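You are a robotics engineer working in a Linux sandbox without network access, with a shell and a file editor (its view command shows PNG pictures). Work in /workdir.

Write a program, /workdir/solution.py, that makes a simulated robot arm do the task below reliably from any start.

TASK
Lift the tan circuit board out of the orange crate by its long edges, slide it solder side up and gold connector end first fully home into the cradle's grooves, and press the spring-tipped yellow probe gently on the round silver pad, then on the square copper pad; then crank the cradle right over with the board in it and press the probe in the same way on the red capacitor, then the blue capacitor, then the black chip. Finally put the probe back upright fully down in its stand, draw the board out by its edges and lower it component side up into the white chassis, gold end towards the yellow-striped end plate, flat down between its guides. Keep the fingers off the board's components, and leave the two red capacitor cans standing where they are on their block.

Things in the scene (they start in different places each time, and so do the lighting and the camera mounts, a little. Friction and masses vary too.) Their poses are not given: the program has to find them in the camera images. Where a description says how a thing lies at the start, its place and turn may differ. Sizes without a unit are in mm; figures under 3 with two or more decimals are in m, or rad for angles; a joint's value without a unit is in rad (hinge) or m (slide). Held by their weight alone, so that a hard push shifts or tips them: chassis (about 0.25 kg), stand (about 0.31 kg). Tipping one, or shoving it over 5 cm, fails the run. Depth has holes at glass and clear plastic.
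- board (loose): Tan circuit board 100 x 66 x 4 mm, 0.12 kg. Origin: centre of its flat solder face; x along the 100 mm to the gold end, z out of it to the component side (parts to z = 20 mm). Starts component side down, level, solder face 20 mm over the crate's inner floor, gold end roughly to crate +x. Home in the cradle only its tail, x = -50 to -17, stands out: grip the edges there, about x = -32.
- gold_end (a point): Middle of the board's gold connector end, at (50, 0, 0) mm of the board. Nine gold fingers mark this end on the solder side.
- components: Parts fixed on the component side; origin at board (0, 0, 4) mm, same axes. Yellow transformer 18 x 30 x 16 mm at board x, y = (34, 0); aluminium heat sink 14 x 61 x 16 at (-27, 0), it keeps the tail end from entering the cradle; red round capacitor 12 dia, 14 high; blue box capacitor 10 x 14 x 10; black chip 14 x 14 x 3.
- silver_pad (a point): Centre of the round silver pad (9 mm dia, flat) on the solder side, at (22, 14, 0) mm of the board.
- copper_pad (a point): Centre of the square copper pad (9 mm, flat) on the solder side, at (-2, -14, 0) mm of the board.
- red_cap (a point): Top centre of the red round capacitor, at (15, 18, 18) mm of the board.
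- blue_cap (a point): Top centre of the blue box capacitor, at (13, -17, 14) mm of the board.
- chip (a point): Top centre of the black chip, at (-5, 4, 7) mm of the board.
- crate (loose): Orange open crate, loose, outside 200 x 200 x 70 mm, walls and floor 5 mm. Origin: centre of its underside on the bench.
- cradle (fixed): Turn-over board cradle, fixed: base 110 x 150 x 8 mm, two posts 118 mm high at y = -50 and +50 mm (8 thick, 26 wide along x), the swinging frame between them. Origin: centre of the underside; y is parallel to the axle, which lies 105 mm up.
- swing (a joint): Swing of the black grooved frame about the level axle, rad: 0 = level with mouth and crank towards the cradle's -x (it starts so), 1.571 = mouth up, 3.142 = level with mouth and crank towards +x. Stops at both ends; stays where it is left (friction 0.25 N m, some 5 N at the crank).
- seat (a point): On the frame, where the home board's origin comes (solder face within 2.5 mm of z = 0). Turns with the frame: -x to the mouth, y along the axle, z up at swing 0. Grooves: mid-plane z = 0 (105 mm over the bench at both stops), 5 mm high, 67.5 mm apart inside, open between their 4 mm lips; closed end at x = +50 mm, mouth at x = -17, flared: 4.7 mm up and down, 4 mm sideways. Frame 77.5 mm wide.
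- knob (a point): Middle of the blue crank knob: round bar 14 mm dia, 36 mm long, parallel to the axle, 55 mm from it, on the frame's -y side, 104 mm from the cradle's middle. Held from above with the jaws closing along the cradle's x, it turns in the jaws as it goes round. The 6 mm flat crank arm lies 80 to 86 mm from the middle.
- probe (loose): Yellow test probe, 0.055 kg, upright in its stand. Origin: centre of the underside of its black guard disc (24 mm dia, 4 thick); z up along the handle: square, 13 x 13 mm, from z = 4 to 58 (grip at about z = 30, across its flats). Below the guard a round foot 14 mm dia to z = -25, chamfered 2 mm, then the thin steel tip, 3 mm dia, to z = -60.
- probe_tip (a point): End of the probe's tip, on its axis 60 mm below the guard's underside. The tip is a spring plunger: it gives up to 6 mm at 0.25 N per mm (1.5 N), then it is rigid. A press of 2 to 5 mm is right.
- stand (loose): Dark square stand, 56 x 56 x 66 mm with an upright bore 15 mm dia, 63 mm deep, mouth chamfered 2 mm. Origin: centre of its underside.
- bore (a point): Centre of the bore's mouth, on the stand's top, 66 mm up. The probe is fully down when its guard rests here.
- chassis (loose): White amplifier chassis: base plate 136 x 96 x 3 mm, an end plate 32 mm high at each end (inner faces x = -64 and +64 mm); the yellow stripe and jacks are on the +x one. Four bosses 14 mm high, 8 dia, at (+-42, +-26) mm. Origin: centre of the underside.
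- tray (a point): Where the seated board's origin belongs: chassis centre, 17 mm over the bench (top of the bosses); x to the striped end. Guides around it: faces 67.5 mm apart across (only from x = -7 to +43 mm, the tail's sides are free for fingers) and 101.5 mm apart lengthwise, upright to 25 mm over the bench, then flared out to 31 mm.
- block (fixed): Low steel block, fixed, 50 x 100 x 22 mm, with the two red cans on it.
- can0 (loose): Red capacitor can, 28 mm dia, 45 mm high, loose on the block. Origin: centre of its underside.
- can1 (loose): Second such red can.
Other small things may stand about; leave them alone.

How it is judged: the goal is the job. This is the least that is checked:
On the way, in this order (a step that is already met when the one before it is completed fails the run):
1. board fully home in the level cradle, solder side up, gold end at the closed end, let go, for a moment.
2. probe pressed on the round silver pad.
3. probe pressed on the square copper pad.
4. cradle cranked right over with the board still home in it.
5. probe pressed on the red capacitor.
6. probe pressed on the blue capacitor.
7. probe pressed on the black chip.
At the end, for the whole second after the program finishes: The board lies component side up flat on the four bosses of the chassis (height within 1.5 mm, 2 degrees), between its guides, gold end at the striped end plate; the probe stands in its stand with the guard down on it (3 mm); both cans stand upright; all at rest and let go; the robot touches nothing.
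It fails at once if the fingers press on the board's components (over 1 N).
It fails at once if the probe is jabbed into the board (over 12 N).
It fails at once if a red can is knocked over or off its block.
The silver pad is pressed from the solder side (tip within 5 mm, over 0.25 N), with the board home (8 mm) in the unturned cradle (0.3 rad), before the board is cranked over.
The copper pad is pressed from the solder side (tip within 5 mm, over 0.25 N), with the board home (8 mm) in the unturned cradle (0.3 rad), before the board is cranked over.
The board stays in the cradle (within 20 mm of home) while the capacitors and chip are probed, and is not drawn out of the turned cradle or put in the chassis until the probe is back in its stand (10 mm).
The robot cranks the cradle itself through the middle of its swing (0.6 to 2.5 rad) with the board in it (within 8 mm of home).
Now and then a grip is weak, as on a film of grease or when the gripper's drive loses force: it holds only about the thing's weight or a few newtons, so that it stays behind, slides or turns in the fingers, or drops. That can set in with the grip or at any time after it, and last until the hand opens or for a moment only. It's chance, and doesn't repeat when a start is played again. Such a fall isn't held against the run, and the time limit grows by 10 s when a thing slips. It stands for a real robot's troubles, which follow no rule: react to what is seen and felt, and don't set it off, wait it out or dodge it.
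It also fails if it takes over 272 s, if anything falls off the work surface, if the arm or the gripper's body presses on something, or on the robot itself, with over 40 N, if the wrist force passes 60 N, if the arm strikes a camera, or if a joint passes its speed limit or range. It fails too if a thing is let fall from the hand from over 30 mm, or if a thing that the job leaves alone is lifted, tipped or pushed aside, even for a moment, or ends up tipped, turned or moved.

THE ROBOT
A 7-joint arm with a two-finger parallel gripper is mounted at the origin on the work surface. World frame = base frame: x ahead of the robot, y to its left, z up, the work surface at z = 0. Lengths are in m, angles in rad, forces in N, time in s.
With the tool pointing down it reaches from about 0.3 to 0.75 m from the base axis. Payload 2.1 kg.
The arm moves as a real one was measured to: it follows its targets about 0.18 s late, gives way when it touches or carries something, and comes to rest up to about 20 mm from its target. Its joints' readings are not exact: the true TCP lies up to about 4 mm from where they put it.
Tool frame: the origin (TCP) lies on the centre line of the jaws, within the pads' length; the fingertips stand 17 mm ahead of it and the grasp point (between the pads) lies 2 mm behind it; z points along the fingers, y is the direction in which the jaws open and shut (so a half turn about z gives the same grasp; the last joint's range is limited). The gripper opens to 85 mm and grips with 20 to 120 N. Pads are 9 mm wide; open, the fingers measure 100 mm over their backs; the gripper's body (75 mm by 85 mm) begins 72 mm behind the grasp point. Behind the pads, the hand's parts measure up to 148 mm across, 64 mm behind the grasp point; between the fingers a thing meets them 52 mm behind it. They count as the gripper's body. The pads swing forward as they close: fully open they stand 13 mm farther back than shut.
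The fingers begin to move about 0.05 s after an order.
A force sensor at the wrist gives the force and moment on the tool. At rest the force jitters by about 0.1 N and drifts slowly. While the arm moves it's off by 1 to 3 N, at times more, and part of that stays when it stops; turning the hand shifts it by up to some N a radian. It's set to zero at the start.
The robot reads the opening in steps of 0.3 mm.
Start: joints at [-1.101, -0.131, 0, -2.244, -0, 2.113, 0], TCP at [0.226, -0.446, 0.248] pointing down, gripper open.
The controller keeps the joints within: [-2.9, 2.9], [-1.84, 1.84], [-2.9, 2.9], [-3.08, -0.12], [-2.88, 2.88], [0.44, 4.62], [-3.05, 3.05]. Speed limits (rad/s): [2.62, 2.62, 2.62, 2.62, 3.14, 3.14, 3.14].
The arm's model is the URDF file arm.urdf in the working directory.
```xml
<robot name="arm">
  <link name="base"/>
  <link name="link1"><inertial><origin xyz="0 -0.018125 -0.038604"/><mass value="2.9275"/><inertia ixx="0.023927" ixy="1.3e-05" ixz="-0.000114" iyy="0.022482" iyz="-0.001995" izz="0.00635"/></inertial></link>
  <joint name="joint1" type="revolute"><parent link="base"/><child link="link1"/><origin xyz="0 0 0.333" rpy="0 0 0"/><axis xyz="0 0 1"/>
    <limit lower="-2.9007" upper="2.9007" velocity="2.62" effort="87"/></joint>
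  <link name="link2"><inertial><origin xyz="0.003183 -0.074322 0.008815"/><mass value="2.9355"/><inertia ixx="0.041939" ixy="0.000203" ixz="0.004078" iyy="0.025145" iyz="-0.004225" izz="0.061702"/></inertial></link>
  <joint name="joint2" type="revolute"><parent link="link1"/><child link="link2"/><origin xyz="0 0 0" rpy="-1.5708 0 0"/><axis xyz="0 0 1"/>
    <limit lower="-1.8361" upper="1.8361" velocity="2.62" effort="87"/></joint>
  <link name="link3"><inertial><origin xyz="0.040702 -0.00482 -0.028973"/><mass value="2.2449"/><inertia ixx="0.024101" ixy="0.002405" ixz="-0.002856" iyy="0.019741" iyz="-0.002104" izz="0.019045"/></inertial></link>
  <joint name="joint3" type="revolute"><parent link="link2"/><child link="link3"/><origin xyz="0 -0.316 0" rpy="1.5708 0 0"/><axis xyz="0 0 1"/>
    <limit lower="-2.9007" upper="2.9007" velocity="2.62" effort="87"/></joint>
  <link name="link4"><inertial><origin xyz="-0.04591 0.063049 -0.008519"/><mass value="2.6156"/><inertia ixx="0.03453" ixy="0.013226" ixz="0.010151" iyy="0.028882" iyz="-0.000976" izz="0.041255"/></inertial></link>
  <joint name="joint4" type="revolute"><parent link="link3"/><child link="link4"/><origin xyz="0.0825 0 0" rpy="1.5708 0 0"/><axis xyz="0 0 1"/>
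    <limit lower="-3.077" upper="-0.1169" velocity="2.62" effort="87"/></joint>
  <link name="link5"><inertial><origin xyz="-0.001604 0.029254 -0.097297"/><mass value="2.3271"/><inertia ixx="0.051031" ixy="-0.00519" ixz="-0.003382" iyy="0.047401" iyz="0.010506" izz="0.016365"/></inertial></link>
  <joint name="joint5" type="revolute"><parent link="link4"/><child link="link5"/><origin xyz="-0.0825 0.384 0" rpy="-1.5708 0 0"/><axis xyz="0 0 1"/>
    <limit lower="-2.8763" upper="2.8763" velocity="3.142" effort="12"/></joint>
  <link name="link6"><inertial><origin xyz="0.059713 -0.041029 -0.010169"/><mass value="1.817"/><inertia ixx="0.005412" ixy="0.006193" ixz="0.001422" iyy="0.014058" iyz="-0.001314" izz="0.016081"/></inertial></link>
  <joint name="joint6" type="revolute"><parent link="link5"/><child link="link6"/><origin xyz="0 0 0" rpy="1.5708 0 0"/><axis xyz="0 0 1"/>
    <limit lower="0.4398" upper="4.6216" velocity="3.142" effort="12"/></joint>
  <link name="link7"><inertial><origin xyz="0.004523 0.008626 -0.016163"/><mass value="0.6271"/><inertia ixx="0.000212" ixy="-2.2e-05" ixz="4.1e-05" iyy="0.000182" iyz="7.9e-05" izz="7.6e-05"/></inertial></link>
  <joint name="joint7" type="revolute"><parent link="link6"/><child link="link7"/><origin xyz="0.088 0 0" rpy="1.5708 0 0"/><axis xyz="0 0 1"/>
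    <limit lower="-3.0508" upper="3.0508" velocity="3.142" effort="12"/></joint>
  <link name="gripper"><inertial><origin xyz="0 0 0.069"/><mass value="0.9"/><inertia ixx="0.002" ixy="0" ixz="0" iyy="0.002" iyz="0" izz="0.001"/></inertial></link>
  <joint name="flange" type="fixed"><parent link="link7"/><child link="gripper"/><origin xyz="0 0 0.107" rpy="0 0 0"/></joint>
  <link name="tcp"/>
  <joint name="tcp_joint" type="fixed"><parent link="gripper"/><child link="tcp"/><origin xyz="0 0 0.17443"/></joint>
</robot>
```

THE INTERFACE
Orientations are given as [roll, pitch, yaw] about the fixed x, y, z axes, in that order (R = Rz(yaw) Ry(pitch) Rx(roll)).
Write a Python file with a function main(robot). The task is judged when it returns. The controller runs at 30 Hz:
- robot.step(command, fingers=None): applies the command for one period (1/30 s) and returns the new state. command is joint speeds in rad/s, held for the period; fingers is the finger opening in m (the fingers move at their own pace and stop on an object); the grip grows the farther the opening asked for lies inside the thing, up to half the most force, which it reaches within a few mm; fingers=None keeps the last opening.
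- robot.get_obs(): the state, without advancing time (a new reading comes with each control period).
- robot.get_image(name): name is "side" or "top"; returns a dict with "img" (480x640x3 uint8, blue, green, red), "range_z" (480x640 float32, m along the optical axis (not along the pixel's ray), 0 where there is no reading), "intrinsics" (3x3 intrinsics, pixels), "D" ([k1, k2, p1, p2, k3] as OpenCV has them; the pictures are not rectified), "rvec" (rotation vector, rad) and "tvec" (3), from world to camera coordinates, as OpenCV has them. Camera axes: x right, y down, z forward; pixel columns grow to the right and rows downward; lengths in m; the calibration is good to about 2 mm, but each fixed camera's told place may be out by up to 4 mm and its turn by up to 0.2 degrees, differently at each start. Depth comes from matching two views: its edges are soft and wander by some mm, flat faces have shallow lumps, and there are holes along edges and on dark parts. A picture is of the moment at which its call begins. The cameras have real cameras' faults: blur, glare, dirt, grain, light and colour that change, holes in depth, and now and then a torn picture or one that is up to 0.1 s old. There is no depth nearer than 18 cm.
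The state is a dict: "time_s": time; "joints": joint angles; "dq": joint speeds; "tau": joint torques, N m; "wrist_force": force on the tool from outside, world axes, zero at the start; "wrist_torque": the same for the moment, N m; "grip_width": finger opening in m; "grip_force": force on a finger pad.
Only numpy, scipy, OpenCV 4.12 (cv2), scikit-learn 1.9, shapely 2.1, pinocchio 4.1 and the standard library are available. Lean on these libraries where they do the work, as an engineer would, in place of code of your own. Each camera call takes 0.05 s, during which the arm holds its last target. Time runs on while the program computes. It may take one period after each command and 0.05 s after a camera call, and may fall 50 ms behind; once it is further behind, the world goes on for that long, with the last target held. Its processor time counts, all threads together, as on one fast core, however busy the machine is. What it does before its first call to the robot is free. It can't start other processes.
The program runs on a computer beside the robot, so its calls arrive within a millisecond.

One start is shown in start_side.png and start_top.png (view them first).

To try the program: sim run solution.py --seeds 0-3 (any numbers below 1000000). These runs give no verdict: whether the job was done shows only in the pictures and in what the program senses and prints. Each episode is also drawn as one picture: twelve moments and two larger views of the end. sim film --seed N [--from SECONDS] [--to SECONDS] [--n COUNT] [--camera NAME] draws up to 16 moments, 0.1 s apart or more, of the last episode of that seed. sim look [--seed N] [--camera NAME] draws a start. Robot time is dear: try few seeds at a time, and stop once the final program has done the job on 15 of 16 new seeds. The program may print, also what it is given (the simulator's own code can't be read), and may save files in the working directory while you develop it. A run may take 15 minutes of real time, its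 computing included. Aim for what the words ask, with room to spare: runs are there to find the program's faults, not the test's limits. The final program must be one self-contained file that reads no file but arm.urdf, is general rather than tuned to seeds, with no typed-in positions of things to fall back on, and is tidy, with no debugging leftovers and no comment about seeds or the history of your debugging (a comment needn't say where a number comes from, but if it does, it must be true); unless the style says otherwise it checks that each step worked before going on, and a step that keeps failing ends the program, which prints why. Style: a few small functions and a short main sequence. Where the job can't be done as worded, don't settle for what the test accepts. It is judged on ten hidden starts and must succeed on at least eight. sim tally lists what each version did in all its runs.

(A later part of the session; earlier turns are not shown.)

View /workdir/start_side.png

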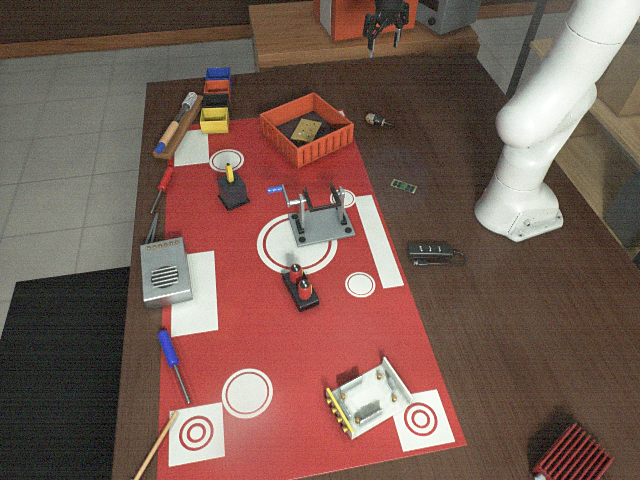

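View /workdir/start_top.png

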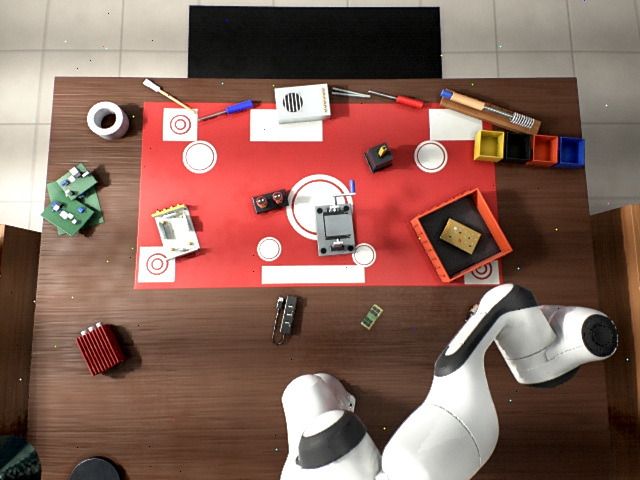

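```bash
cd /workdir && wc -l solution.py && sed -n 1,560p solution.py
```

```bash
cd /workdir && sed -n 561,1200p solution.py
```

```text
1112 solution.py
"""Test a circuit board in the turn-over cradle and fit it into the chassis.

Things are found in the top camera's height map and placed exactly by fitting their outlines to the colour edges
in both cameras. Three touches on the cradle tie the arm's frame to the cameras'. Every step is checked by touch
or by sight and taken again if a thing has slipped.
"""
from collections import deque
from itertools import pairwise, product

import cv2
import numpy as np
import pinocchio as pin
from scipy.optimize import least_squares
from scipy.spatial.transform import Rotation

cv2.setNumThreads(1)
MM, DT = 1e-3, 1 / 30
TRIES = 4
UP = np.array([0.0, 0.0, 1.0])
inv = np.linalg.inv


class Failed(Exception):
    """A step went wrong and cannot be put right."""


class Slipped(Exception):
    """The thing in the hand is not where it should be; the step has to be taken again."""


# ---------------------------------------------------------------- geometry

def pose(x=0.0, y=0.0, z=0.0, roll=0.0, pitch=0.0, yaw=0.0):
    return pin.SE3(pin.rpy.rpyToMatrix(roll, pitch, yaw), np.array([x, y, z], float)).homogeneous


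def planar(v):
    return pose(v[0], v[1], yaw=v[2])


def twist(v):
    return pin.SE3(pin.exp3(np.array(v[3:], float)), np.array(v[:3], float)).homogeneous


def apply(T, points):
    return np.asarray(points) @ T[:3, :3].T + T[:3, 3]


def at(T, x, y, z):
    """World position of the point given in mm of frame T."""
    return apply(T, MM * np.array([x, y, z], float))


def moved(T, shift):
    return pose(*shift) @ T


def heading(T):
    return np.arctan2(T[1, 0], T[0, 0])


def nearest(angle, to, period):
    return angle + period * np.round((to - angle) / period)


def smooth(u):
    """Rises from 0 to 1 between u = 0 and 1 without a jerk."""
    u = np.clip(u, 0, 1)
    return u ** 3 * (10 - 15 * u + 6 * u * u)


def box(x0, x1, y0, y1, z0, z1):
    return MM * np.array([(x, y, z) for x in (x0, x1) for y in (y0, y1) for z in (z0, z1)], float)


def drum(x, y, radius, z0, z1):
    turn = np.linspace(0, 2 * np.pi, 12, endpoint=False)
    return MM * np.array([(x + radius * np.cos(a), y + radius * np.sin(a), z) for a in turn for z in (z0, z1)])


# Shapes are lists of convex parts in the thing's own frame; later parts hide earlier ones.
AXLE, CRANK, KNOB_Y = 105, 55, -104
SEAT_X = -17.5  # the home board's origin, from the axle
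KNOB = drum(-CRANK, AXLE, 7, KNOB_Y - 18, KNOB_Y + 18)[:, [0, 2, 1]]
RAILS = [box(-35, 36, -38.75, -29.75, 100, 110), box(-35, 36, 29.75, 38.75, 100, 110)]
BASE = box(-55, 55, -75, 75, 0, 8)
CRADLE = [BASE, *[drum(x, y, 8.5, 8, 9) for x in (-40, 40) for y in (-60, 60)], *RAILS, KNOB]
CRADLE_RELIEF = [BASE, *RAILS, KNOB, box(32, 37, -39, 39, 100, 110), box(-13, 13, -54, -46, 8, 118),
                 box(-13, 13, 46, 54, 8, 118), box(-6, 6, -86, -39, 100, 110), box(-60, 6, -86, -80, 100, 110)]
STAND_TOP = 66
HANDLE = box(-6.5, 6.5, -6.5, 6.5, 4, 58)
PROBE_NOSE = [drum(0, 0, 1.5, -60, -25), np.r_[drum(0, 0, 5, -25, 0), drum(0, 0, 7, -23, 0)], drum(0, 0, 12, 0, 4)]
STAND = [box(-33, 33, -33, 33, 0, 5), box(-28, 28, -28, 28, 5, STAND_TOP), HANDLE + STAND_TOP * MM * UP]
CHASSIS = [box(-68, 68, -48, 48, 0, 3), box(-68, -64, -48, 48, 0, 32), box(64, 68, -48, 48, 0, 32),
           *[drum(x, y, 4, 3, 17) for x in (-42, 42) for y in (-26, 26)]]
CHASSIS_RELIEF = [*CHASSIS, box(-7, 43, 34, 39, 3, 31), box(-7, 43, -39, -34, 3, 31), box(51, 55, -18, 18, 3, 31),
                  box(68, 74, -36, 36, 0, 24)]
PLATE = box(-50, 50, -33, 33, 0, 4)
SOLDER_SIDE = [drum(22, 14, 4.5, -0.1, 0), box(-6.5, 2.5, -18.5, -9.5, -0.1, 0)]
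COMPONENT_SIDE = [box(25, 43, -15, 15, 4, 20), drum(15, 18, 6, 4, 18), box(8, 18, -24, -10, 4, 14),
                  box(-12, 2, -3, 11, 4, 7)]
TAN_AROUND_HEAT_SINK = [box(-50, -35, -33, 33, 0, 4), box(-19, 50, -33, 33, 0, 4)]
CRATE_FLOOR, BOSS_TOP = 5, 17
CRATE_RIM = [apply(pose(yaw=k * np.pi / 2), box(-100, 100, 95, 100, 69, 70)) for k in range(4)]
CRATE_RELIEF = [apply(pose(yaw=k * np.pi / 2), box(-102, 102, 88, 102, 0, 62)) for k in range(4)]
BOARD_RELIEF = [box(-62, 62, -45, 45, 0, CRATE_FLOOR), box(-50, 50, -33, 33, 0, CRATE_FLOOR + 20)]
PADS = {"silver pad": (22, 14, 0), "copper pad": (-2, -14, 0)}
COMPONENTS = {"red capacitor": (15, 18, 18), "blue capacitor": (13, -17, 14), "chip": (-5, 4, 7)}


# ---------------------------------------------------------------- vision

class View:
    """One camera's undistorted colour and depth, merged from several shots."""

    def __init__(self, robot, name, count):
        shots = [robot.get_image(name) for _ in range(count)]
        self.K = np.asarray(shots[0]["intrinsics"], float)
        self.T = twist(np.r_[shots[0]["tvec"], shots[0]["rvec"]])
        maps = cv2.initUndistortRectifyMap(self.K, np.asarray(shots[0]["D"], float), None, self.K, (640, 480),
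                                           cv2.CV_32FC1)
        colour = np.median([s["img"] for s in shots], axis=0).astype(np.float32)
        depths = np.array([s["range_z"] for s in shots])
        depth = depths.sum(0) / np.maximum((depths > 0).sum(0), 1)
        self.img = cv2.remap(colour, *maps, cv2.INTER_CUBIC)
        self.depth = cv2.remap(depth.astype(np.float32), *maps, cv2.INTER_NEAREST)

    def project(self, points):
        p = apply(self.T, points) @ self.K.T
        return p[..., :2] / p[..., 2:]

    def colour(self, uv):
        return cv2.remap(self.img, uv.astype(np.float32), None, cv2.INTER_LINEAR)

    def cloud(self, mask=True):
        v, u = np.nonzero((self.depth > 0) & mask)
        rays = np.c_[u, v, np.ones(len(u))] @ inv(self.K).T
        return apply(inv(self.T), rays * self.depth[v, u, None])

    def hidden(self, points):
        """Which of the points have something in front of them."""
        return self.depth_gap(points) < -25 * MM

    def depth_gap(self, points):
        """How far behind each point the seen surface lies; zero where there is no reading."""
        u, v = np.clip(np.round(self.project(points)).astype(int), 0, [639, 479]).T
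        return np.where(self.depth[v, u] > 0, self.depth[v, u] - apply(self.T, points)[:, 2], 0)


def yellowness(bgr):
    """Well above zero on the tan board and the yellow probe; zero or less on red, orange, white and grey."""
    blue, green, red = np.moveaxis(bgr, -1, 0)
    return (green - blue - 0.5 * np.abs(red - green)) / (np.abs(green) + 40)


CELL, MAP_CORNER, MAP_SHAPE = 4 * MM, np.array([0.2, -0.62]), (310, 150)


def plan_view(points, values):
    """The greatest of the points' values in each cell of the area that the arm can reach."""
    cells = np.round((points[:, :2] - MAP_CORNER) / CELL).astype(int)
    keep = ((cells >= 0) & (cells < MAP_SHAPE[::-1])).all(1) & (points[:, 2] < 0.16)
    grid = np.full(MAP_SHAPE, -1, np.float32)
    np.maximum.at(grid, (cells[keep, 1], cells[keep, 0]), values[keep])
    return np.where(grid < -0.5, np.maximum(cv2.medianBlur(grid, 3), 0), grid)


def plane(points):
    """(a, b, c) of the best plane z = a x + b y + c."""
    return np.linalg.lstsq(np.c_[points[:, :2], np.ones(len(points))], points[:, 2], rcond=None)[0]


def height_map(view):
    points = view.cloud()
    a, b, c = plane(points[np.abs(points[:, 2]) < 12 * MM])
    return plan_view(points, points @ [-a, -b, 1] - c)


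def relief(parts, yaw, size):
    """The height map that a shape would give."""
    fine = np.zeros((4 * size, 4 * size), np.float32)
    for part in sorted(parts, key=lambda p: p[:, 2].max()):
        xy = apply(pose(yaw=yaw), part)[:, :2] * 4 / CELL + (len(fine) - 1) / 2
        cv2.fillConvexPoly(fine, cv2.convexHull(np.round(xy).astype(np.int32)), float(part[:, 2].max()))
    return cv2.GaussianBlur(cv2.resize(fine, (size, size), interpolation=cv2.INTER_AREA), (0, 0), 1.5)


def spot(grid, parts, span, first=0):
    """Rough pose of a shape in the height map, for yaws over `span` degrees from `first`."""
    reach = int(np.linalg.norm(np.vstack(parts)[:, :2], axis=1).max() / CELL) + 3
    padded = cv2.copyMakeBorder(grid, *[reach] * 4, cv2.BORDER_CONSTANT)
    found = []
    for yaw in np.radians(np.arange(first, first + span, 6)):
        shape = relief(parts, yaw, 2 * reach + 1)
        mask = cv2.dilate((shape > MM).astype(np.float32), np.ones((3, 3)))
        spread = np.var(shape[mask > 0]) * mask.sum()
        misfit, _, cell, _ = cv2.minMaxLoc(cv2.matchTemplate(padded, shape, cv2.TM_SQDIFF, mask=mask) / spread)
        found.append((misfit, *(MAP_CORNER + CELL * np.array(cell)), yaw))
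    return planar(min(found)[1:])


def outline(view, parts, T, gap=1.5):
    """Points along the parts' visible silhouettes (in the shape's frame) and their normals in the image."""
    points, normals, hulls = [], [], []
    for part in parts[::-1]:
        uv = view.project(apply(T, part))
        ring = cv2.convexHull(uv.astype(np.float32), returnPoints=False)[:, 0]
        for a, b in zip(ring, np.roll(ring, -1)):
            along = uv[b] - uv[a]
            length = np.linalg.norm(along)
            count = int(length / gap + 0.6)
            for share in (np.arange(count) + 0.5) / max(count, 1):
                if all(cv2.pointPolygonTest(hull, uv[a] + share * along, True) < -0.7 for hull in hulls):
                    points.append(part[a] + share * (part[b] - part[a]))
                    normals.append([along[1] / length, -along[0] / length])
        hulls.append(uv[ring].astype(np.float32))
    return np.array(points), np.array(normals)


def contrast(view, uv, normals):
    return np.linalg.norm(view.colour(uv + 0.6 * normals) - view.colour(uv - 0.6 * normals), axis=-1)


def edge_scores(views, parts, poses):
    """How strongly the outline shows at each of some nearby poses."""
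    total = 0
    for view in views:
        points, normals = outline(view, parts, poses[len(poses) // 2], gap=2.5)
        uv = view.project(points @ poses[:, :3, :3].transpose(0, 2, 1) + poses[:, None, :3, 3])
        total = total + np.sqrt(contrast(view, uv, normals)).mean(1)
    return total / len(views)


def edges(view, parts, T, reach):
    """For each outline point, the colour edge within `reach` pixels and a weight for it."""
    points, normals = outline(view, parts, T)
    steps = np.arange(-reach, reach + 0.01, 0.2)
    uv = view.project(apply(T, points))
    profile = contrast(view, uv[:, None] + steps[:, None] * normals[:, None], normals[:, None])
    peak = np.argmax(profile * np.exp(-0.5 * (steps / reach) ** 2), axis=1)
    near = np.exp(-0.5 * ((steps - steps[peak, None]) / 0.7) ** 2) * profile ** 3 + 1e-9
    shift = (near * steps).sum(1) / near.sum(1)
    weight = np.clip(profile[np.arange(len(peak)), peak] / 50, 0, 1) * (np.abs(steps[peak]) < reach - 0.1)
    return points, normals, uv + shift[:, None] * normals, weight * ~view.hidden(apply(T, points))


def fit(sights, start, spread):
    """Adjust parameters until the outlines of sights(x) = [(view, parts, pose), ...] lie on colour edges."""
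    x = start = np.array(start, float)

    def misses(x):
        gaps = [weight * ((view.project(apply(T, points)) - uv) * normals).sum(1)
                for (view, _, T), (points, normals, uv, weight) in zip(sights(x), found)]
        return np.concatenate([*gaps, 0.4 * (x - start) / spread])

    for reach in (2.4, 1.8, 1.4, 1.4):
        found = [edges(*sight, reach) for sight in sights(x)]
        x = least_squares(misses, x, loss="soft_l1", f_scale=0.3, x_scale=spread, max_nfev=5).x
    return x


def search(views, parts, place, *ranges):
    """The parameters, from a grid of them, whose pose place(x) shows the strongest outline."""
    tries = np.stack(np.meshgrid(*ranges, indexing="ij"), -1).reshape(-1, len(ranges))
    return tries[edge_scores(views, parts, np.array([place(x) for x in tries])).argmax()]


def locate(views, parts, guess):
    """Exact pose of a shape that is within 12 mm and 6 degrees of the guess in the guess's x-y plane."""
    def place(x):
        return guess @ planar(x)

    shifts = np.arange(-12, 13, 2) * MM
    rough = search(views, parts, place, shifts, shifts, np.radians(np.arange(-6, 7, 2)))
    return place(fit(lambda x: [(view, parts, place(x)) for view in views], rough, np.array([0.01, 0.01, 0.2])))


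def refine(views, parts, guess):
    """Exact pose of a shape in all six degrees of freedom."""
    spread = np.array([0.004] * 3 + [0.05] * 3)
    return guess @ twist(fit(lambda x: [(view, parts, guess @ twist(x)) for view in views], np.zeros(6), spread))


def solder_up(board):
    return board[2, 2] < 0


def board_shape(board):
    return [PLATE, *(SOLDER_SIDE if solder_up(board) else COMPONENT_SIDE)]


def lying(place, floor, solder_side_up):
    """Pose of the board lying at a place on a floor that is `floor` mm high."""
    return place @ (pose(z=(floor + 20) * MM, roll=np.pi) if solder_side_up else pose(z=floor * MM))


def tan_share(view, board, xs, z):
    """The share of a patch of the board, z mm off its solder face, that the camera sees there and as tan."""
    points = apply(board, MM * np.array([(x, y, z) for x in xs for y in range(-26, 27, 4)]))
    gap = view.depth_gap(points)
    return np.mean((gap > -35 * MM) & (gap < 15 * MM) & (yellowness(view.colour(view.project(points)[None])) > 0.04))


def board_shows(view, board):
    return tan_share(view, board, range(-10, 46, 5), 0 if solder_up(board) else 4) > 0.35


def board_merit(views, board):
    """How well a pose explains the pictures: outline, marks or components, and the heat sink or its absence."""
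    edge = sum(edge_scores(views, parts, board[None])[0] for parts in ([PLATE], board_shape(board)[1:]))
    band = max(tan_share(view, board, (-30, -27, -24), 0 if solder_up(board) else 20) for view in views)
    return edge + 5 * (band if solder_up(board) else 1 - band)


def pad_evidence(views, board):
    """Positive if the silver and copper pads show where this pose of the board puts them."""
    points = apply(board, MM * np.array([(22, 14, 0), (-22, -14, 0), (2, 14, 0), (-2, -14, 0)]))
    total = 0
    for view in views:
        seen = ~view.hidden(points)
        blue, green, _ = view.colour(view.project(points)[None])[0].T
        total += seen[:2].all() * (blue[0] - blue[1]) + seen[2:].all() * (green[2] - green[3])
    return total


def gold_end_first(views, board):
    """Of a solder-side-up pose and its half turn, the one that has the pads in the right places."""
    return max((board, board @ pose(yaw=np.pi)), key=lambda T: pad_evidence(views, T))


class Scene:
    """The two cameras, brought into agreement with each other, and the poses of the things they found."""

    def __init__(self, robot):
        self.robot = robot
        top, side = views = View(robot, "top", 7), View(robot, "side", 5)
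        grid = height_map(top)
        cradle = locate([top], CRADLE, spot(grid, CRADLE_RELIEF, 360))
        side.T = side.T @ pose(*(locate([side], CRADLE, cradle) - cradle)[:3, 3])
        things = [(CRADLE, cradle), (STAND, locate(views, STAND, spot(grid, STAND, 90))),
                  (CHASSIS, locate(views, CHASSIS, spot(grid, CHASSIS_RELIEF, 360)))]

        def sights(x):
            return [(view, parts, inv(view.T) @ twist(error) @ view.T @ T @ planar(shift))
                    for view, error in zip(views, x[9:].reshape(2, 6))
                    for (parts, T), shift in zip(things, x[:9].reshape(3, 3))]

        x = fit(sights, np.zeros(21), np.r_[[0.01, 0.01, 0.2] * 3, [0.002] * 6, [0.005] * 3, [0.003] * 3])
        self.cradle, self.stand, self.chassis = [T @ planar(v) for (_, T), v in zip(things, x[:9].reshape(3, 3))]
        top.T, side.T = twist(x[9:15]) @ top.T, twist(x[15:]) @ side.T
        self.mounts = {"top": top.T, "side": side.T}
        self.swing = 0.0
        self.board = gold_end_first(views, locate([top], [PLATE], lying(spot(grid, BOARD_RELIEF, 180), CRATE_FLOOR, True)))
        self.crate = locate([top], CRATE_RIM, spot(grid, CRATE_RELIEF, 90))
        if not any(board_shows(view, self.board) for view in views):
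            raise Failed("the board is not to be seen in the crate")
        self.other_yellow = [self.yellow_besides_board(view) for view in views]

    def yellow_besides_board(self, view):
        mask = (yellowness(view.img) > 0.04).astype(np.uint8)
        around = view.project(apply(self.board, box(-58, 58, -41, 41, 0, 20)))
        cv2.fillConvexPoly(mask, cv2.convexHull(around.astype(np.int32)), 0)
        return cv2.dilate(mask, np.ones((3, 3))) > 0

    def look(self, name="side", count=3):
        view = View(self.robot, name, count)
        view.T = self.mounts[name]
        return view

    def look_twice(self):
        return [self.look("top", 5), self.look("side", 3)]

    def seat(self):
        """Pose of the home board, which lies on the lower lips of the grooves."""
        return self.cradle @ pose(z=(AXLE - 0.5) * MM, pitch=self.swing) @ pose(SEAT_X * MM, 0, 2 * MM, roll=np.pi)

    def tray(self):
        return self.chassis @ pose(z=BOSS_TOP * MM)

    def knob(self, swing):
        return at(self.cradle, -CRANK * np.cos(swing), KNOB_Y, AXLE + CRANK * np.sin(swing))

    def in_grooves(self):
        _, y, z = apply(inv(self.seat()), self.board[:3, 3])
        return np.hypot(y, z) < 3 * MM

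    def short_of_home(self, view):
        """How far the board stands out of the cradle; None if it is not in the grooves."""
        seat = self.seat()
        parts = [box(-50, -49, -33, 33, 0, 4), *board_shape(seat)[1:]]
        gap, = search([view], parts, lambda x: seat @ pose(-x[0]), np.arange(-2, 60) * MM)
        gap, _ = fit(lambda x: [(view, parts, seat @ pose(-x[0], x[1]))], [gap, 0], np.array([0.005, 0.002]))
        print("  short", round(gap / MM, 1))
        return gap if board_shows(view, seat @ pose(-gap)) else None

    def check_home(self):
        gap = self.short_of_home(self.look())
        if gap is None or gap > 3.5 * MM:
            raise Slipped("the board is not home in the cradle")
        self.board = self.seat()

    def find_swing(self):
        """The frame's angle, from where both cameras see the blue knob."""
        swings = np.linspace(0, np.pi, 91)
        bar = np.array([self.knob(swing) for swing in swings])[:, None] + np.outer([-9, 0, 9], self.cradle[:3, 1] * MM)
        blue = sum(np.clip(view.colour(view.project(bar)) @ [1, 0, -1], -20, 80).mean(1) for view in self.look_twice())
        self.swing = swings[blue > blue.max() - 10].mean()

    def board_guesses(self, view, other_yellow):
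        """Level and sloping poses of the board, either side up, that would explain new tan patches in a view."""
        points = view.cloud((yellowness(view.img) > 0.06) & ~other_yellow)
        grid = plan_view(points, np.full(len(points), 4 * MM))
        for side, quarter in product((True, False), range(4)):
            place = spot(grid, [PLATE] if side else TAN_AROUND_HEAT_SINK, 90, 90 * quarter)
            on_it = apply(inv(place), points)
            on_it = on_it[(np.abs(on_it[:, :2]) < [0.046, 0.029]).all(1)]
            if len(on_it) < 60:
                continue
            a, b, c = plane(on_it)
            slope = place @ pose(z=c, roll=np.arctan(b), pitch=-np.arctan(a))
            floor = (CRATE_FLOOR * (np.linalg.norm((place - self.crate)[:2, 3]) < 0.1)
                     or BOSS_TOP * (np.linalg.norm((place - self.chassis)[:2, 3]) < 0.015))
            yield True, lying(place, floor, side)
            yield False, lying(slope, -20 if side else -8, side)

    def find_board(self):
        """Look for the board in the grooves and else anywhere within reach; its fall may have moved the chassis."""
        views = self.look_twice()
        chassis = locate(views, CHASSIS, self.chassis)
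        old, new = edge_scores(views, CHASSIS, np.array([self.chassis, chassis]))
        if new > 1.1 * old:
            self.chassis = chassis
        gap = self.short_of_home(views[1])
        if gap is not None:
            self.board = self.seat() @ pose(-gap)
            return
        found = []
        for view, other_yellow in zip(views, self.other_yellow):
            for level, guess in self.board_guesses(view, other_yellow):
                parts = board_shape(guess)
                T = locate(views, parts, guess)
                T = T if level else refine(views, parts, T)
                if any(board_shows(view, T) for view in views):
                    found.append((board_merit(views, T) + level, T))
        if not found:
            raise Failed("the board is lost from sight")
        _, self.board = max(found, key=lambda entry: entry[0])
        print("  found", np.round(self.board[:3, 3] / MM), np.round(np.degrees(pin.rpy.matrixToRpy(self.board[:3, :3].copy()))))

    def board_in_tray(self):
        """Whether the board's components stand no higher than they do when it is down on the bosses."""
        views = self.look_twice()
        near = locate(views, COMPONENT_SIDE, self.tray())
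        shift = fit(lambda x: [(view, COMPONENT_SIDE, moved(near, x)) for view in views], np.zeros(3), np.full(3, 0.01))
        print("  final", np.round(apply(inv(self.tray()), near[:3, 3] + shift) / MM, 1))
        return shift[2] < 3 * MM and any(board_shows(view, near) for view in views)

    def probe_in_stand(self):
        handle = apply(self.stand, np.outer([95, 105, 115], MM * UP))
        view = self.look()
        return yellowness(view.colour(view.project(handle)[None])).mean() > 0.15


# ---------------------------------------------------------------- arm

# The arm acts like a damped spring in its joints and at its flange, working against dry friction.
JOINT_K, FLANGE_K = np.diag([40.0, 30, 50, 25, 35, 25, 10]), np.diag([400.0] * 3 + [15.0] * 3)
JOINT_D, FLANGE_D = np.diag([4.0, 6, 5, 5, 3, 2, 1]), np.diag([37.0] * 3 + [2.0] * 3)
FRICTION = 0.92 * np.array([0.75, 1.25, 0.6, 1.0, 0.4, 0.57, 0.52])
ROTOR_INERTIA = 0.1 * np.eye(7)
WRIST_LEVER = 0.29  # from the point that the wrist moment is taken about to the fingertips
HAND_MOMENT = 1.55  # of the gripper's weight about that point when the tool is level
TRAVEL_Z = 0.225


def down(position, yaw):
    return pose(*position, roll=np.pi, yaw=yaw)


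def as_goal(hand):
    """A hand pose as (x, y, z, roll, pitch, yaw), with the yaw in the middle of the last joint's range."""
    roll, pitch, yaw = pin.rpy.matrixToRpy(hand[:3, :3].copy())
    bearing = np.arctan2(hand[1, 3], hand[0, 3])
    return np.r_[hand[:3, 3], nearest(roll, np.pi, 2 * np.pi), pitch, nearest(yaw, bearing, 2 * np.pi)]


def wrist_turn(hand):
    return as_goal(hand)[5] - np.arctan2(hand[1, 3], hand[0, 3])


class Arm:
    """Cartesian motion in the cameras' world frame, with friction compensation and force guards."""

    def __init__(self, robot):
        self.robot, self.obs = robot, robot.get_obs()
        self.model = pin.buildModelFromUrdf("arm.urdf")
        self.data = self.model.createData()
        self.tcp, self.flange = self.model.getFrameId("tcp"), self.model.getFrameId("gripper")
        self.sent = self.obs["joints"].copy()
        self.wanted = deque([self.sent] * 3, maxlen=3)
        self.forces = deque([np.zeros(3)], maxlen=10)
        self.speed, self.trim, self.offset = np.zeros(7), np.zeros(7), np.zeros(3)
        self.opening = None
        self.held = None  # pose in the hand of the thing it holds
        self.goal = as_goal(self.pose())

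    def pose(self, q=None):
        pin.framesForwardKinematics(self.model, self.data, self.obs["joints"] if q is None else q)
        return moved(self.data.oMf[self.tcp].homogeneous, self.offset)

    def position(self):
        return self.pose()[:3, 3]

    def jacobian(self, q, frame):
        return pin.computeFrameJacobian(self.model, self.data, q, frame, pin.LOCAL_WORLD_ALIGNED)

    def force(self, count=3):
        return np.mean(list(self.forces)[-count:], axis=0)

    def solve(self, goal):
        """Joint angles for a goal near the last one; the third joint stays where it is."""
        q, want = self.wanted[-1].copy(), pose(*goal)
        for _ in range(2):
            T, J = self.pose(q), self.jacobian(q, self.tcp)
            J[:, 2] = 0
            miss = np.r_[want[:3, 3] - T[:3, 3], pin.log3(want[:3, :3] @ T[:3, :3].T)]
            q += np.linalg.lstsq(J, miss, rcond=None)[0]
        if np.any(q < self.model.lowerPositionLimit + 0.08) or np.any(q > self.model.upperPositionLimit - 0.08):
            raise Failed(f"{np.round(goal, 2)} is out of the arm's reach")
        return q

    def tick(self, goal, soft=False):
        """One control period. The target leads the wanted angles by the spring stretch that the motion needs.

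        Unless `soft`, a lasting error is integrated away."""
        q = self.solve(goal)
        speed = (q - self.wanted[-1]) / DT
        acceleration = np.clip((speed - self.speed) / DT, -3, 3)
        error = self.wanted[0] - self.obs["joints"]
        J = self.jacobian(q, self.flange)
        stiffness, damping = JOINT_K + J.T @ FLANGE_K @ J, JOINT_D + J.T @ FLANGE_D @ J
        if not soft:
            self.trim += 2.5 * DT * stiffness @ np.clip(error, -0.007, 0.007)
        torque = (self.trim + 0.3 * stiffness @ error + damping @ (speed + 0.5 * DT * acceleration)
                  + (pin.crba(self.model, self.data, q) + ROTOR_INERTIA) @ acceleration
                  + FRICTION * np.clip((speed + error / 0.15) / 0.006, -1, 1))
        command = np.clip((q + np.linalg.solve(stiffness, torque) - self.sent) / DT, -2, 2)
        self.obs = self.robot.step(command, self.opening)
        self.sent, self.speed, self.goal = self.sent + command * DT, speed, goal
        self.wanted.append(q)
        # Across the tool, the moment is a much steadier measure of the force than the force reading is.
        axis = self.pose()[:3, 2]
        moment = self.obs["wrist_torque"] + HAND_MOMENT * np.cross(axis, UP)
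        self.forces.append(np.cross(moment, axis) / WRIST_LEVER + axis * (self.obs["wrist_force"] @ axis))

    def wait(self, seconds, soft=False):
        for _ in range(round(seconds / DT)):
            self.tick(self.goal, soft)

    def settle(self):
```

```text
        for _ in range(40):
            self.tick(self.goal)
            if np.linalg.norm(self.position() - self.goal[:3]) < 0.7 * MM and np.abs(self.obs["dq"]).max() < 0.01:
                return

    def relax(self):
        """Stop pushing: take the present position as the goal."""
        self.goal = np.r_[self.position(), self.goal[3:]]
        self.wanted.extend([self.solve(self.goal)] * 3)
        self.speed = np.zeros(7)

    def follow(self, path, seconds, limit=12.0, soft=False):
        """Run smoothly through the goals path(0..1). False if a force over the limit stopped it."""
        rest, trim, count = self.force(), self.trim.copy(), int(seconds / DT) + 1
        for u in np.arange(1, count + 1) / count:
            self.tick(path(smooth(u)), soft)
            if np.linalg.norm(self.force() - rest) > limit:
                self.trim = trim
                self.relax()
                return False
        return True

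    def go(self, hand, speed=0.3):
        start, end = self.goal, as_goal(hand)
        distance, turn = np.linalg.norm(end[:3] - start[:3]), np.abs(end[3:] - start[3:]).max()
        seconds = max(distance / speed, 0.25 + 2.6 * np.sqrt(distance), turn / 0.9, 1.1 * np.sqrt(turn))
        if not self.follow(lambda s: start + s * (end - start), seconds):
            raise Failed(f"the hand met an obstacle at {np.round(self.position(), 3)}")

    def shift(self, by, speed=0.3):
        self.go(moved(pose(*self.goal), by), speed)

    def rise(self, z=TRAVEL_Z):
        if self.goal[2] < z - MM:
            self.shift((z - self.goal[2]) * UP)

    def over(self, hand, z=TRAVEL_Z):
        """Go up to travelling height and across to above a pose."""
        self.rise(z)
        self.go(moved(hand, (z - hand[2, 3]) * UP))

    def park(self):
        """Get out of both cameras' way."""
        self.rise()
        if self.goal[1] > -0.1:
            self.go(down([0.4, -0.25, 0.25], -0.55), 0.4)
        self.go(down([0.12, -0.48, 0.25], -1.3))
        self.wait(0.2)

    def yielding(self, push, rate):
        """One period's step away from a force, at `rate` m/s per N."""
        size = np.linalg.norm(push)
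        return np.r_[rate * DT * push * np.clip(size - 0.2, 0, 3) / (size + 1e-9), 0, 0, 0]

    def feel(self, direction, distance, speed, limit, give=0.0):
        """Advance until something pushes back with `limit` N, giving way to sideways forces.

        Returns where the TCP was then, or None if nothing was met."""
        self.wait(0.2, soft=True)
        rest, trim = self.force(5), self.trim.copy()
        for k in range(int(distance / speed / DT) + 6):
            push = self.force() - rest
            if -push @ direction > limit:
                self.trim = trim
                self.relax()
                return self.position()
            aside = push - direction * (push @ direction) - UP * np.clip(push @ UP, -1, 1) * (1 - direction[2] ** 2)
            advance = np.clip(distance - k * speed * DT, 0, speed * DT)
            self.tick(self.goal + np.r_[direction * advance, 0, 0, 0] + self.yielding(aside, give))
        return None

    def grip(self, opening, speed=0.025):
        """Close the fingers; the hand centres itself on a thing that one finger meets first."""
        rest, jaws, start = self.force(5), self.pose()[:3, 1], self.obs["grip_width"]
        while self.opening > opening:
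            squeezing = self.obs["grip_force"] > 10
            start = self.opening = max(opening, start - (0.05 if squeezing else speed) * DT)
            push = jaws * ((self.force(2) - rest) @ jaws)
            self.tick(self.goal + self.yielding(push, 0 if squeezing else 0.005), soft=True)
        self.wait(0.3, soft=True)
        self.relax()

    def release(self, opening):
        self.held = None
        for self.opening in np.linspace(self.obs["grip_width"], opening, 12):
            self.tick(self.goal, soft=True)
        self.wait(0.15, soft=True)

    def grip_firmly(self, opening, wide, speed=0.025):
        """Grip, and grip afresh if the pads report too little force."""
        for _ in range(TRIES):
            self.grip(opening, speed)
            if self.firm():
                return
            missed = self.empty()
            print("  weak", self.obs["grip_force"])
            self.release(wide)
            if missed:
                break
        raise Slipped("no firm grip")

    def firm(self):
        return self.obs["grip_force"] > 40

    def empty(self):
        return self.obs["grip_width"] < self.opening + 1.5 * MM


# ---------------------------------------------------------------- calibration

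FINGERTIP = 17  # ahead of the TCP when the fingers are shut
RAIL_TOUCH, END_TOUCH = 22.3, 24.9  # the TCP's cradle y and x when the shut fingers touch a rail or the closed end


def touch(arm, start, direction):
    arm.go(start)
    met = arm.feel(direction, 0.028, 0.01, 2.0)
    if met is None:
        raise Failed("the fingertips did not find the cradle")
    arm.go(start)
    return met


def calibrate(arm, scene):
    """Tie the arm's frame to the cameras' by touching the cradle along each of its axes."""
    cradle = scene.cradle
    yaw = nearest(heading(cradle), -np.pi / 2, np.pi)
    inside, post = down(at(cradle, 9, 7, 98 + FINGERTIP), yaw), down(at(cradle, 0, 50, 127 + FINGERTIP), yaw)
    arm.opening = 0.0
    arm.over(inside)
    for axis, start, expected in ((1, inside, RAIL_TOUCH), (0, inside, END_TOUCH), (2, post, 118 + FINGERTIP)):
        if start is post:
            arm.rise(post[2, 3])
        met = touch(arm, start, -UP if start is post else cradle[:3, axis])
        error = cradle[:3, axis] * (expected * MM - apply(inv(cradle), met)[axis])
        arm.offset += error
        arm.goal = arm.goal + np.r_[error, 0, 0, 0]
    print("offset", np.round(arm.offset / MM, 1))


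# ---------------------------------------------------------------- crank

KNOB_OPEN, KNOB_SHUT = 30 * MM, 12.5 * MM


def knob_grip(scene, swing):
    return down(scene.knob(swing) + 2 * MM * (UP - scene.cradle[:3, 1]),
                nearest(heading(scene.cradle) + np.pi / 2, 0, np.pi))


def turn_knob(arm, scene, stop):
    """Take the knob round to a stop, holding it lightly so that it turns in the jaws."""
    start = scene.swing

    def path(share):
        # The soft arm lags behind; its lead is kept tangent to the circle, so that it does not strain the axle.
        x, _, z = apply(inv(scene.cradle), arm.position()) - (AXLE + 2) * MM * UP
        swing = nearest(np.arctan2(z, -x), np.pi / 2, 2 * np.pi)
        tangent = scene.cradle[:3, :3] @ [np.sin(swing), 0, np.cos(swing)]
        wanted = start + share * (stop - start + 0.2 * np.sign(stop - start))
        return as_goal(moved(knob_grip(scene, swing), CRANK * MM * (wanted - swing) * tangent))

    arm.opening = KNOB_OPEN
    arm.over(knob_grip(scene, start))
    arm.go(knob_grip(scene, start))
    arm.settle()
    arm.grip(KNOB_SHUT)
    arm.follow(path, 1 + 1.5 * abs(stop - start), limit=30, soft=True)
    arm.wait(0.2, soft=True)
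    arm.relax()
    arm.release(KNOB_OPEN)


def knob_at_stop(arm, scene, stop):
    """Push the knob down with the shut fingers; True if it then lies at the axle's height."""
    above = moved(knob_grip(scene, stop), (16 + FINGERTIP) * MM * UP)
    arm.over(above, max(above[2, 3], arm.goal[2] + 30 * MM))
    arm.opening = 0.0
    arm.go(above)
    met = arm.feel(-UP, 28 * MM, 0.012, 8.0)
    arm.rise()
    print("  knob top", None if met is None else met[2] / MM - FINGERTIP)
    return met is not None and abs(met[2] / MM - FINGERTIP - (AXLE + 7)) < 2


def crank(arm, scene, stop):
    """Crank the frame to one of its stops."""
    if scene.swing == stop:
        return
    for _ in range(TRIES):
        turn_knob(arm, scene, stop)
        if knob_at_stop(arm, scene, stop):
            scene.swing = stop
            return
        print("Again: the frame is short of its stop")
        arm.park()
        scene.find_swing()
    raise Failed("the cradle does not go over")


# ---------------------------------------------------------------- board

TAIL = -33
BOARD_OPEN, BOARD_LOOSE, BOARD_SHUT = 78 * MM, 65.73 * MM, 58 * MM
DRAW = 72 * MM  # from home to just clear of the cradle's mouth


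def grip_board(arm, board, target):
    """Grip the edges of the board's tail, with the hand turned so that it can bring the board to the target."""
    def effort(hand):
        here, there = wrist_turn(hand), wrist_turn(target @ inv(board) @ hand)
        return abs(here - there) + 10 * (max(abs(here), abs(there)) > 2.6)

    hand = board @ pose(TAIL * MM, 0, 2 * MM, roll=0 if solder_up(board) else np.pi) @ pose(z=-3 * MM)
    hand = min((hand, hand @ pose(yaw=np.pi)), key=effort)
    flat = hand[2, 3] < 16 * MM
    arm.opening = BOARD_OPEN
    arm.over(hand @ pose(z=-32 * MM))
    arm.go(hand @ pose(z=-32 * MM))
    arm.settle()
    met = arm.feel(hand[:3, 2], (32 + 6 * flat) * MM, 0.015 if flat else 0.025, 3.0)
    if met is not None and np.linalg.norm(met - hand[:3, 3]) > 3.5 * MM:
        raise Slipped("the fingers did not get down beside the board")
    if met is not None:
        arm.shift(5 * MM * UP)  # the fingertips are on the floor and will swing forward as they close
    arm.settle()
    arm.grip_firmly(BOARD_SHUT, BOARD_OPEN - 4 * MM)
    print("  grip", np.round(apply(inv(hand), arm.position()) / MM, 1))
    along, _, lower = apply(inv(hand), arm.position())
    arm.held = inv(hand @ pose(along, 0, lower)) @ board


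def lift_board(arm, board, target):
    grip_board(arm, board, target)
    arm.shift(12 * MM * UP, 0.025)
    if not arm.firm():
        arm.shift(-12 * MM * UP)
        arm.release(BOARD_OPEN)
        raise Slipped("the grip gave way as the board was lifted")


def see_held_board(arm, scene):
    """The board's pose in the hand: arm.held itself, unless the side camera sees that it has slid or drooped a little."""
    arm.settle()
    view, hand = scene.look(), arm.pose()
    parts = board_shape(hand @ arm.held)

    def slid(along, tilt, lower=0.0, across=0.0):
        return pose(along, across, lower, pitch=tilt) @ arm.held

    rough = search([view], parts, lambda x: hand @ slid(*x), np.arange(-14, 15, 2) * MM, np.radians(np.arange(-14, 15, 2)))
    x = fit(lambda x: [(view, parts, hand @ slid(*x))], [*rough, 0, 0], np.array([0.003, 0.05, 0.001, 0.002]))
    print("  held", np.round(x * [1e3, 57.3, 1e3, 1e3], 1), round(tan_share(view, hand @ slid(*x), range(-10, 46, 5), 2), 2))
    if arm.empty() or not board_shows(view, hand @ slid(*x)) or abs(x[0]) > 9 * MM or abs(x[1]) > 0.17:
        raise Slipped("the board moved in the fingers")
    return slid(*x[:2]) if abs(x[0]) > 3.5 * MM or abs(x[1]) > 0.05 else arm.held


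def carry_board(arm, scene, target):
    """Bring the board above a target pose, checking it before and after; returns the hand pose that puts it there."""
    hand = target @ inv(arm.held)
    arm.over(moved(hand, arm.goal[:3] - hand[:3, 3]))
    see_held_board(arm, scene)
    arm.over(hand)
    return target @ inv(see_held_board(arm, scene))


def crate_places(scene, solder_side):
    """The board lying in the middle of the crate, pointing at each of its walls."""
    return [lying(scene.crate @ pose(yaw=k * np.pi / 2), CRATE_FLOOR, solder_side) for k in range(4)]


def roll_down(arm, scene, place, over):
    """Stand the held board on its gold end in the crate and let it down, the loosened fingers acting as a hinge.

    It starts out drooping or, to be turned `over`, level; `place` gives its heading and the side that is up."""
    yaw, travel = heading(place @ inv(arm.held)), place[:3, 0] * (1 if over else -1)
    below = at(arm.held, TAIL, 0, 2)[2]

    def hand(along, height, lean):
        hinge = scene.crate[:3, 3] + MM * (along * travel + (CRATE_FLOOR + height) * UP)
        return twist(np.r_[hinge, lean * np.cross(UP, travel)]) @ down(below * UP, yaw)

    lowest = 13 - below / MM
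    start = 40 if over else 100
    arm.over(hand(-22, start, 0))
    arm.go(hand(-22, start, 0))
    if arm.empty():
        return
    if arm.feel(-UP, (start - lowest + 6) * MM, 0.025, 3.0) is not None:
        arm.opening = BOARD_LOOSE
        arm.wait(0.3, soft=True)
    height = (arm.goal[2] - below) / MM - CRATE_FLOOR
    stops = [(-22, height, 0)]
    if over:
        # The board's weight turns the hinge only part of the way; leaning the hand brings it upright.
        stops += [(-22, 89, 0), (-22, 89, 0.75), (-22, 77, 0.75), (18, 66, 0.75)]
    else:
        stops += [(18, max(height - 14, lowest), 0)]
    stops += [(24, 18 if solder_up(place) != over else lowest, 0)]
    for a, b in pairwise(np.array(stops, float)):
        if not arm.follow(lambda share: as_goal(hand(*(a + share * (b - a)))), 1.8, soft=True):
            break
    arm.relax()
    arm.release(BOARD_OPEN)


def lay_down(arm, scene):
    """Lay a board that has drooped in the fingers into the crate."""
    places = crate_places(scene, solder_up(arm.pose() @ arm.held))
    roll_down(arm, scene, min(places, key=lambda T: abs(wrist_turn(T @ inv(arm.held)))), over=False)


def face_up(arm, scene, solder_side):
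    """Turn a board over that has fallen with the wrong side up."""
    if solder_up(scene.board) != solder_side:
        # Rolling slantwise towards the robot's base keeps the leaning hand within reach.
        outward = scene.crate[:3, 3] / np.linalg.norm(scene.crate[:3, 3])
        place = min(crate_places(scene, not solder_side), key=lambda T: abs(T[:3, 0] @ outward + 0.3))
        lift_board(arm, scene.board, place)
        roll_down(arm, scene, place, over=True)
        arm.park()
        scene.find_board()
    if solder_up(scene.board) != solder_side:
        raise Slipped("the board lies with the wrong side up")


def push_home(arm, scene, distance):
    """Slide the held board along the grooves and let go of it if they carry it."""
    seat = scene.seat()
    met = arm.feel(seat[:3, 0], distance + 20 * MM, 0.02, 6.0, give=0.002)
    short = -apply(inv(seat), (arm.pose() @ arm.held)[:3, 3])[0]
    print("  home", np.round(apply(inv(seat), arm.position()) / MM, 1), met is not None)
    if met is None or abs(short) > 4 * MM:
        gap = scene.short_of_home(scene.look())
        if gap is None or gap > 35 * MM:
            arm.feel(-seat[:3, 0], max(DRAW - short, MM), 0.03, 12.0, give=0.002)
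            raise Slipped("the board missed the grooves")
    arm.release(BOARD_OPEN)
    arm.rise()
    scene.check_home()


def load(arm, scene):
    """Get the board home in the cradle."""
    if scene.in_grooves():
        short = -apply(inv(scene.seat()), scene.board[:3, 3])[0]
        if short > 2.5 * MM:
            grip_board(arm, scene.board, scene.seat())
            push_home(arm, scene, short)
        return
    face_up(arm, scene, solder_up(scene.seat()))
    mouth = moved(scene.seat() @ pose(-DRAW), 0.5 * MM * UP)
    lift_board(arm, scene.board, mouth)
    hand = carry_board(arm, scene, mouth)
    arm.go(moved(hand, 25 * MM * UP))
    arm.go(hand, 0.04)
    arm.settle()
    push_home(arm, scene, DRAW)


def turn_over(arm, scene):
    """Crank the cradle over and end with the board still home in it."""
    load(arm, scene)
    crank(arm, scene, np.pi)
    scene.check_home()


def fit_into_chassis(arm, scene):
    face_up(arm, scene, solder_side=False)
    if scene.in_grooves():
        grip_board(arm, scene.board, scene.tray())
        inside = DRAW + apply(inv(scene.seat()), scene.board[:3, 3])[0]
        if arm.feel(-scene.seat()[:3, 0], inside, 0.03, 12.0, give=0.002) is not None:
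            arm.release(BOARD_OPEN)
            raise Slipped("the board stuck in the grooves")
    else:
        lift_board(arm, scene.board, scene.tray())
    hand = carry_board(arm, scene, scene.tray())
    arm.go(moved(hand, 22 * MM * UP))
    arm.settle()
    arm.feel(-UP, 34 * MM, 0.01, 4.0, give=0.003)
    print("  tray", np.round(apply(inv(hand), arm.position()) / MM, 1))
    if arm.position()[2] > hand[2, 3] + 4.5 * MM:
        raise Slipped("the board did not go down between the guides")
    arm.release(BOARD_OPEN)
    arm.park()
    if not scene.board_in_tray():
        raise Slipped("the board is not flat between the guides")


def handle_board(arm, scene, step):
    """Take a step with the board; after a slip, put the board down, find it and start the step again."""
    for _ in range(TRIES):
        try:
            return step(arm, scene)
        except Slipped as trouble:
            print("Again:", trouble)
        if arm.held is not None and not arm.empty():
            lay_down(arm, scene)
        arm.held = None
        arm.park()
        scene.find_board()
    raise Failed("the board keeps slipping")


# ---------------------------------------------------------------- probe

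PROBE_IN_HAND = pose(z=30 * MM, roll=np.pi)
PROBE_TIP = 60 * MM  # below the guard
PROBE_OPEN, PROBE_SHUT = 24 * MM, 7 * MM
SPRING, PRESS = 250.0, 3.6 * MM


def take_probe(arm, scene, centre):
    """Grip the probe and lift it out of its stand.

    With `centre`, a first grip across the other flats finds the handle's place along the pads."""
    yaw = nearest(heading(scene.stand), 0, np.pi / 2)
    grip = scene.stand[:3, 3] + STAND_TOP * MM * UP + PROBE_IN_HAND[:3, 3]
    hand = down(grip, yaw - centre * np.copysign(np.pi / 2, yaw))
    arm.opening = PROBE_OPEN
    arm.over(hand)
    arm.go(moved(hand, 50 * MM * UP))
    arm.settle()
    arm.go(hand, 0.05)
    arm.settle()
    if centre:
        arm.grip(PROBE_SHUT, 0.01)
        arm.release(PROBE_OPEN)
        arm.go(down(np.r_[arm.goal[:2], grip[2]], yaw))
        arm.settle()
    arm.grip_firmly(PROBE_SHUT, PROBE_OPEN - 6 * MM, 0.01)
    print("  probe", np.round((arm.position() - grip) / MM, 1))
    scene.stand, arm.held = pose(*arm.goal[:2], yaw=yaw), PROBE_IN_HAND
    arm.shift(30 * MM * UP, 0.035)
    if not arm.firm():
        arm.feel(-UP, 30 * MM, 0.025, 2.5)
        arm.release(PROBE_OPEN)
        raise Slipped("the grip gave way as the probe was lifted")
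    arm.rise()
    check_held_probe(arm, scene)


def see_held_probe(arm, scene):
    """The probe's pose in the hand: arm.held itself, unless the side camera sees that it has slid or turned."""
    arm.settle()
    view, hand = scene.look(), arm.pose()

    def slid(x):
        return pose(x[2], pitch=x[1]) @ arm.held @ pose(z=-x[0])

    tries = np.stack(np.meshgrid(np.arange(-14, 42, 1.5) * MM, np.radians(np.arange(-12, 13, 2)), 0), -1).reshape(-1, 3)
    poses = np.array([hand @ slid(x) for x in tries])
    foot = (poses @ [0, 0, -20 * MM, 1])[:, None, :3] + MM * np.array([(0, 0, -3), (3, 0, -3), (-3, 0, -3), (0, 0, -8)])
    yellow = np.clip(yellowness(view.colour(view.project(foot))).mean(1) / 0.25, 0, 1)
    rough = tries[np.argmax(yellow * edge_scores([view], PROBE_NOSE[1:], poses))]
    x = fit(lambda x: [(view, PROBE_NOSE, hand @ slid(x))], rough, np.array([0.002, 0.02, 0.0005]))
    print("  nose", np.round(x * [1e3, 57.3, 1e3], 1))
    return slid(x) if abs(x[0]) > 4.5 * MM or abs(x[1]) > 0.06 else arm.held


def check_held_probe(arm, scene):
    if see_held_probe(arm, scene) is not arm.held or arm.empty():
        raise Slipped("the probe moved in the fingers")


def contact_height(heights, forces, expected):
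    """The likeliest height at which the tip's spring began to give, from the drawing and the force so far."""
    guesses = expected + np.arange(-5, 6, 0.2) * MM
    rest = np.array(forces) - SPRING * np.clip(guesses[:, None] - np.array(heights), 0, None)
    return guesses[np.argmin(rest.var(1) * len(forces) / 0.5 + ((guesses - expected) / (1.2 * MM)) ** 2)]


def press(arm, scene, point):
    """Press the tip on a point until its spring has given by PRESS."""
    hand = pose(*(point + PROBE_TIP * UP)) @ inv(arm.held)
    expected = contact = hand[2, 3]
    arm.over(hand)
    check_held_probe(arm, scene)
    arm.go(moved(hand, 8 * MM * UP))
    arm.settle()
    heights, forces, rest = [], [], arm.force(8)[2]
    while arm.goal[2] > max(contact, expected - 3 * MM) - PRESS and arm.force()[2] < rest + 3:
        arm.tick(arm.goal - np.r_[0.005 * DT * UP, 0, 0, 0])
        heights.append(arm.position()[2])
        forces.append(arm.force(1)[2])
        contact = contact_height(heights, forces, expected)
    arm.wait(0.5)
    felt = arm.force(10)[2] - np.median([rest] + [f for z, f in zip(heights, forces) if z > contact])
    print("  press", np.round([(contact - expected) / MM, (contact - arm.position()[2]) / MM, felt], 2))
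    arm.rise()
    return 0.3 < felt < 2.5


def return_probe(arm, scene):
    """Lower the probe into its stand until the guard rests on it."""
    seated = scene.stand @ pose(z=STAND_TOP * MM)
    for _ in range(TRIES):
        arm.rise()
        hand = seated @ inv(see_held_probe(arm, scene))
        if not arm.empty():
            arm.over(hand, max(TRAVEL_Z, hand[2, 3] + 0.129))
            hand = seated @ inv(see_held_probe(arm, scene))
        if arm.empty():
            return
        arm.go(moved(hand, 31 * MM * UP))
        arm.settle()
        arm.feel(-UP, 45 * MM, 0.015, 2.5, give=0.004)
        print("  stand", np.round((arm.position() - hand[:3, 3]) / MM, 1))
        if arm.position()[2] < hand[2, 3] + 8 * MM:
            return
    raise Failed("the probe does not go into its stand")


def probe(arm, scene, points, centre=False):
    """Press the probe on the board's points in turn and put it back; after a slip, grip it afresh in its stand."""
    todo = list(points)
    for _ in range(TRIES):
        try:
            take_probe(arm, scene, centre)
            while todo:
                if not any(press(arm, scene, at(scene.seat(), *points[todo[0]])) for _ in range(2)):
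                    raise Slipped(f"the {todo[0]} was not felt")
                print("Pressed the", todo.pop(0))
        except Slipped as trouble:
            print("Again:", trouble)
        if arm.held is not None:
            return_probe(arm, scene)
        arm.release(PROBE_OPEN)
        arm.over(down(scene.stand[:3, 3], arm.goal[5]))
        if not scene.probe_in_stand():
            raise Failed("the probe has fallen outside its stand")
        if not todo:
            return
    raise Failed("the probe keeps slipping")


def main(robot):
    arm = Arm(robot)
    try:
        arm.park()
        scene = Scene(robot)
        calibrate(arm, scene)
        handle_board(arm, scene, load)
        probe(arm, scene, PADS, centre=True)
        handle_board(arm, scene, turn_over)
        probe(arm, scene, COMPONENTS)
        handle_board(arm, scene, fit_into_chassis)
        print("Done: the board is tested and lies in the chassis")
    except Failed as trouble:
        print("Stopped:", trouble)
```

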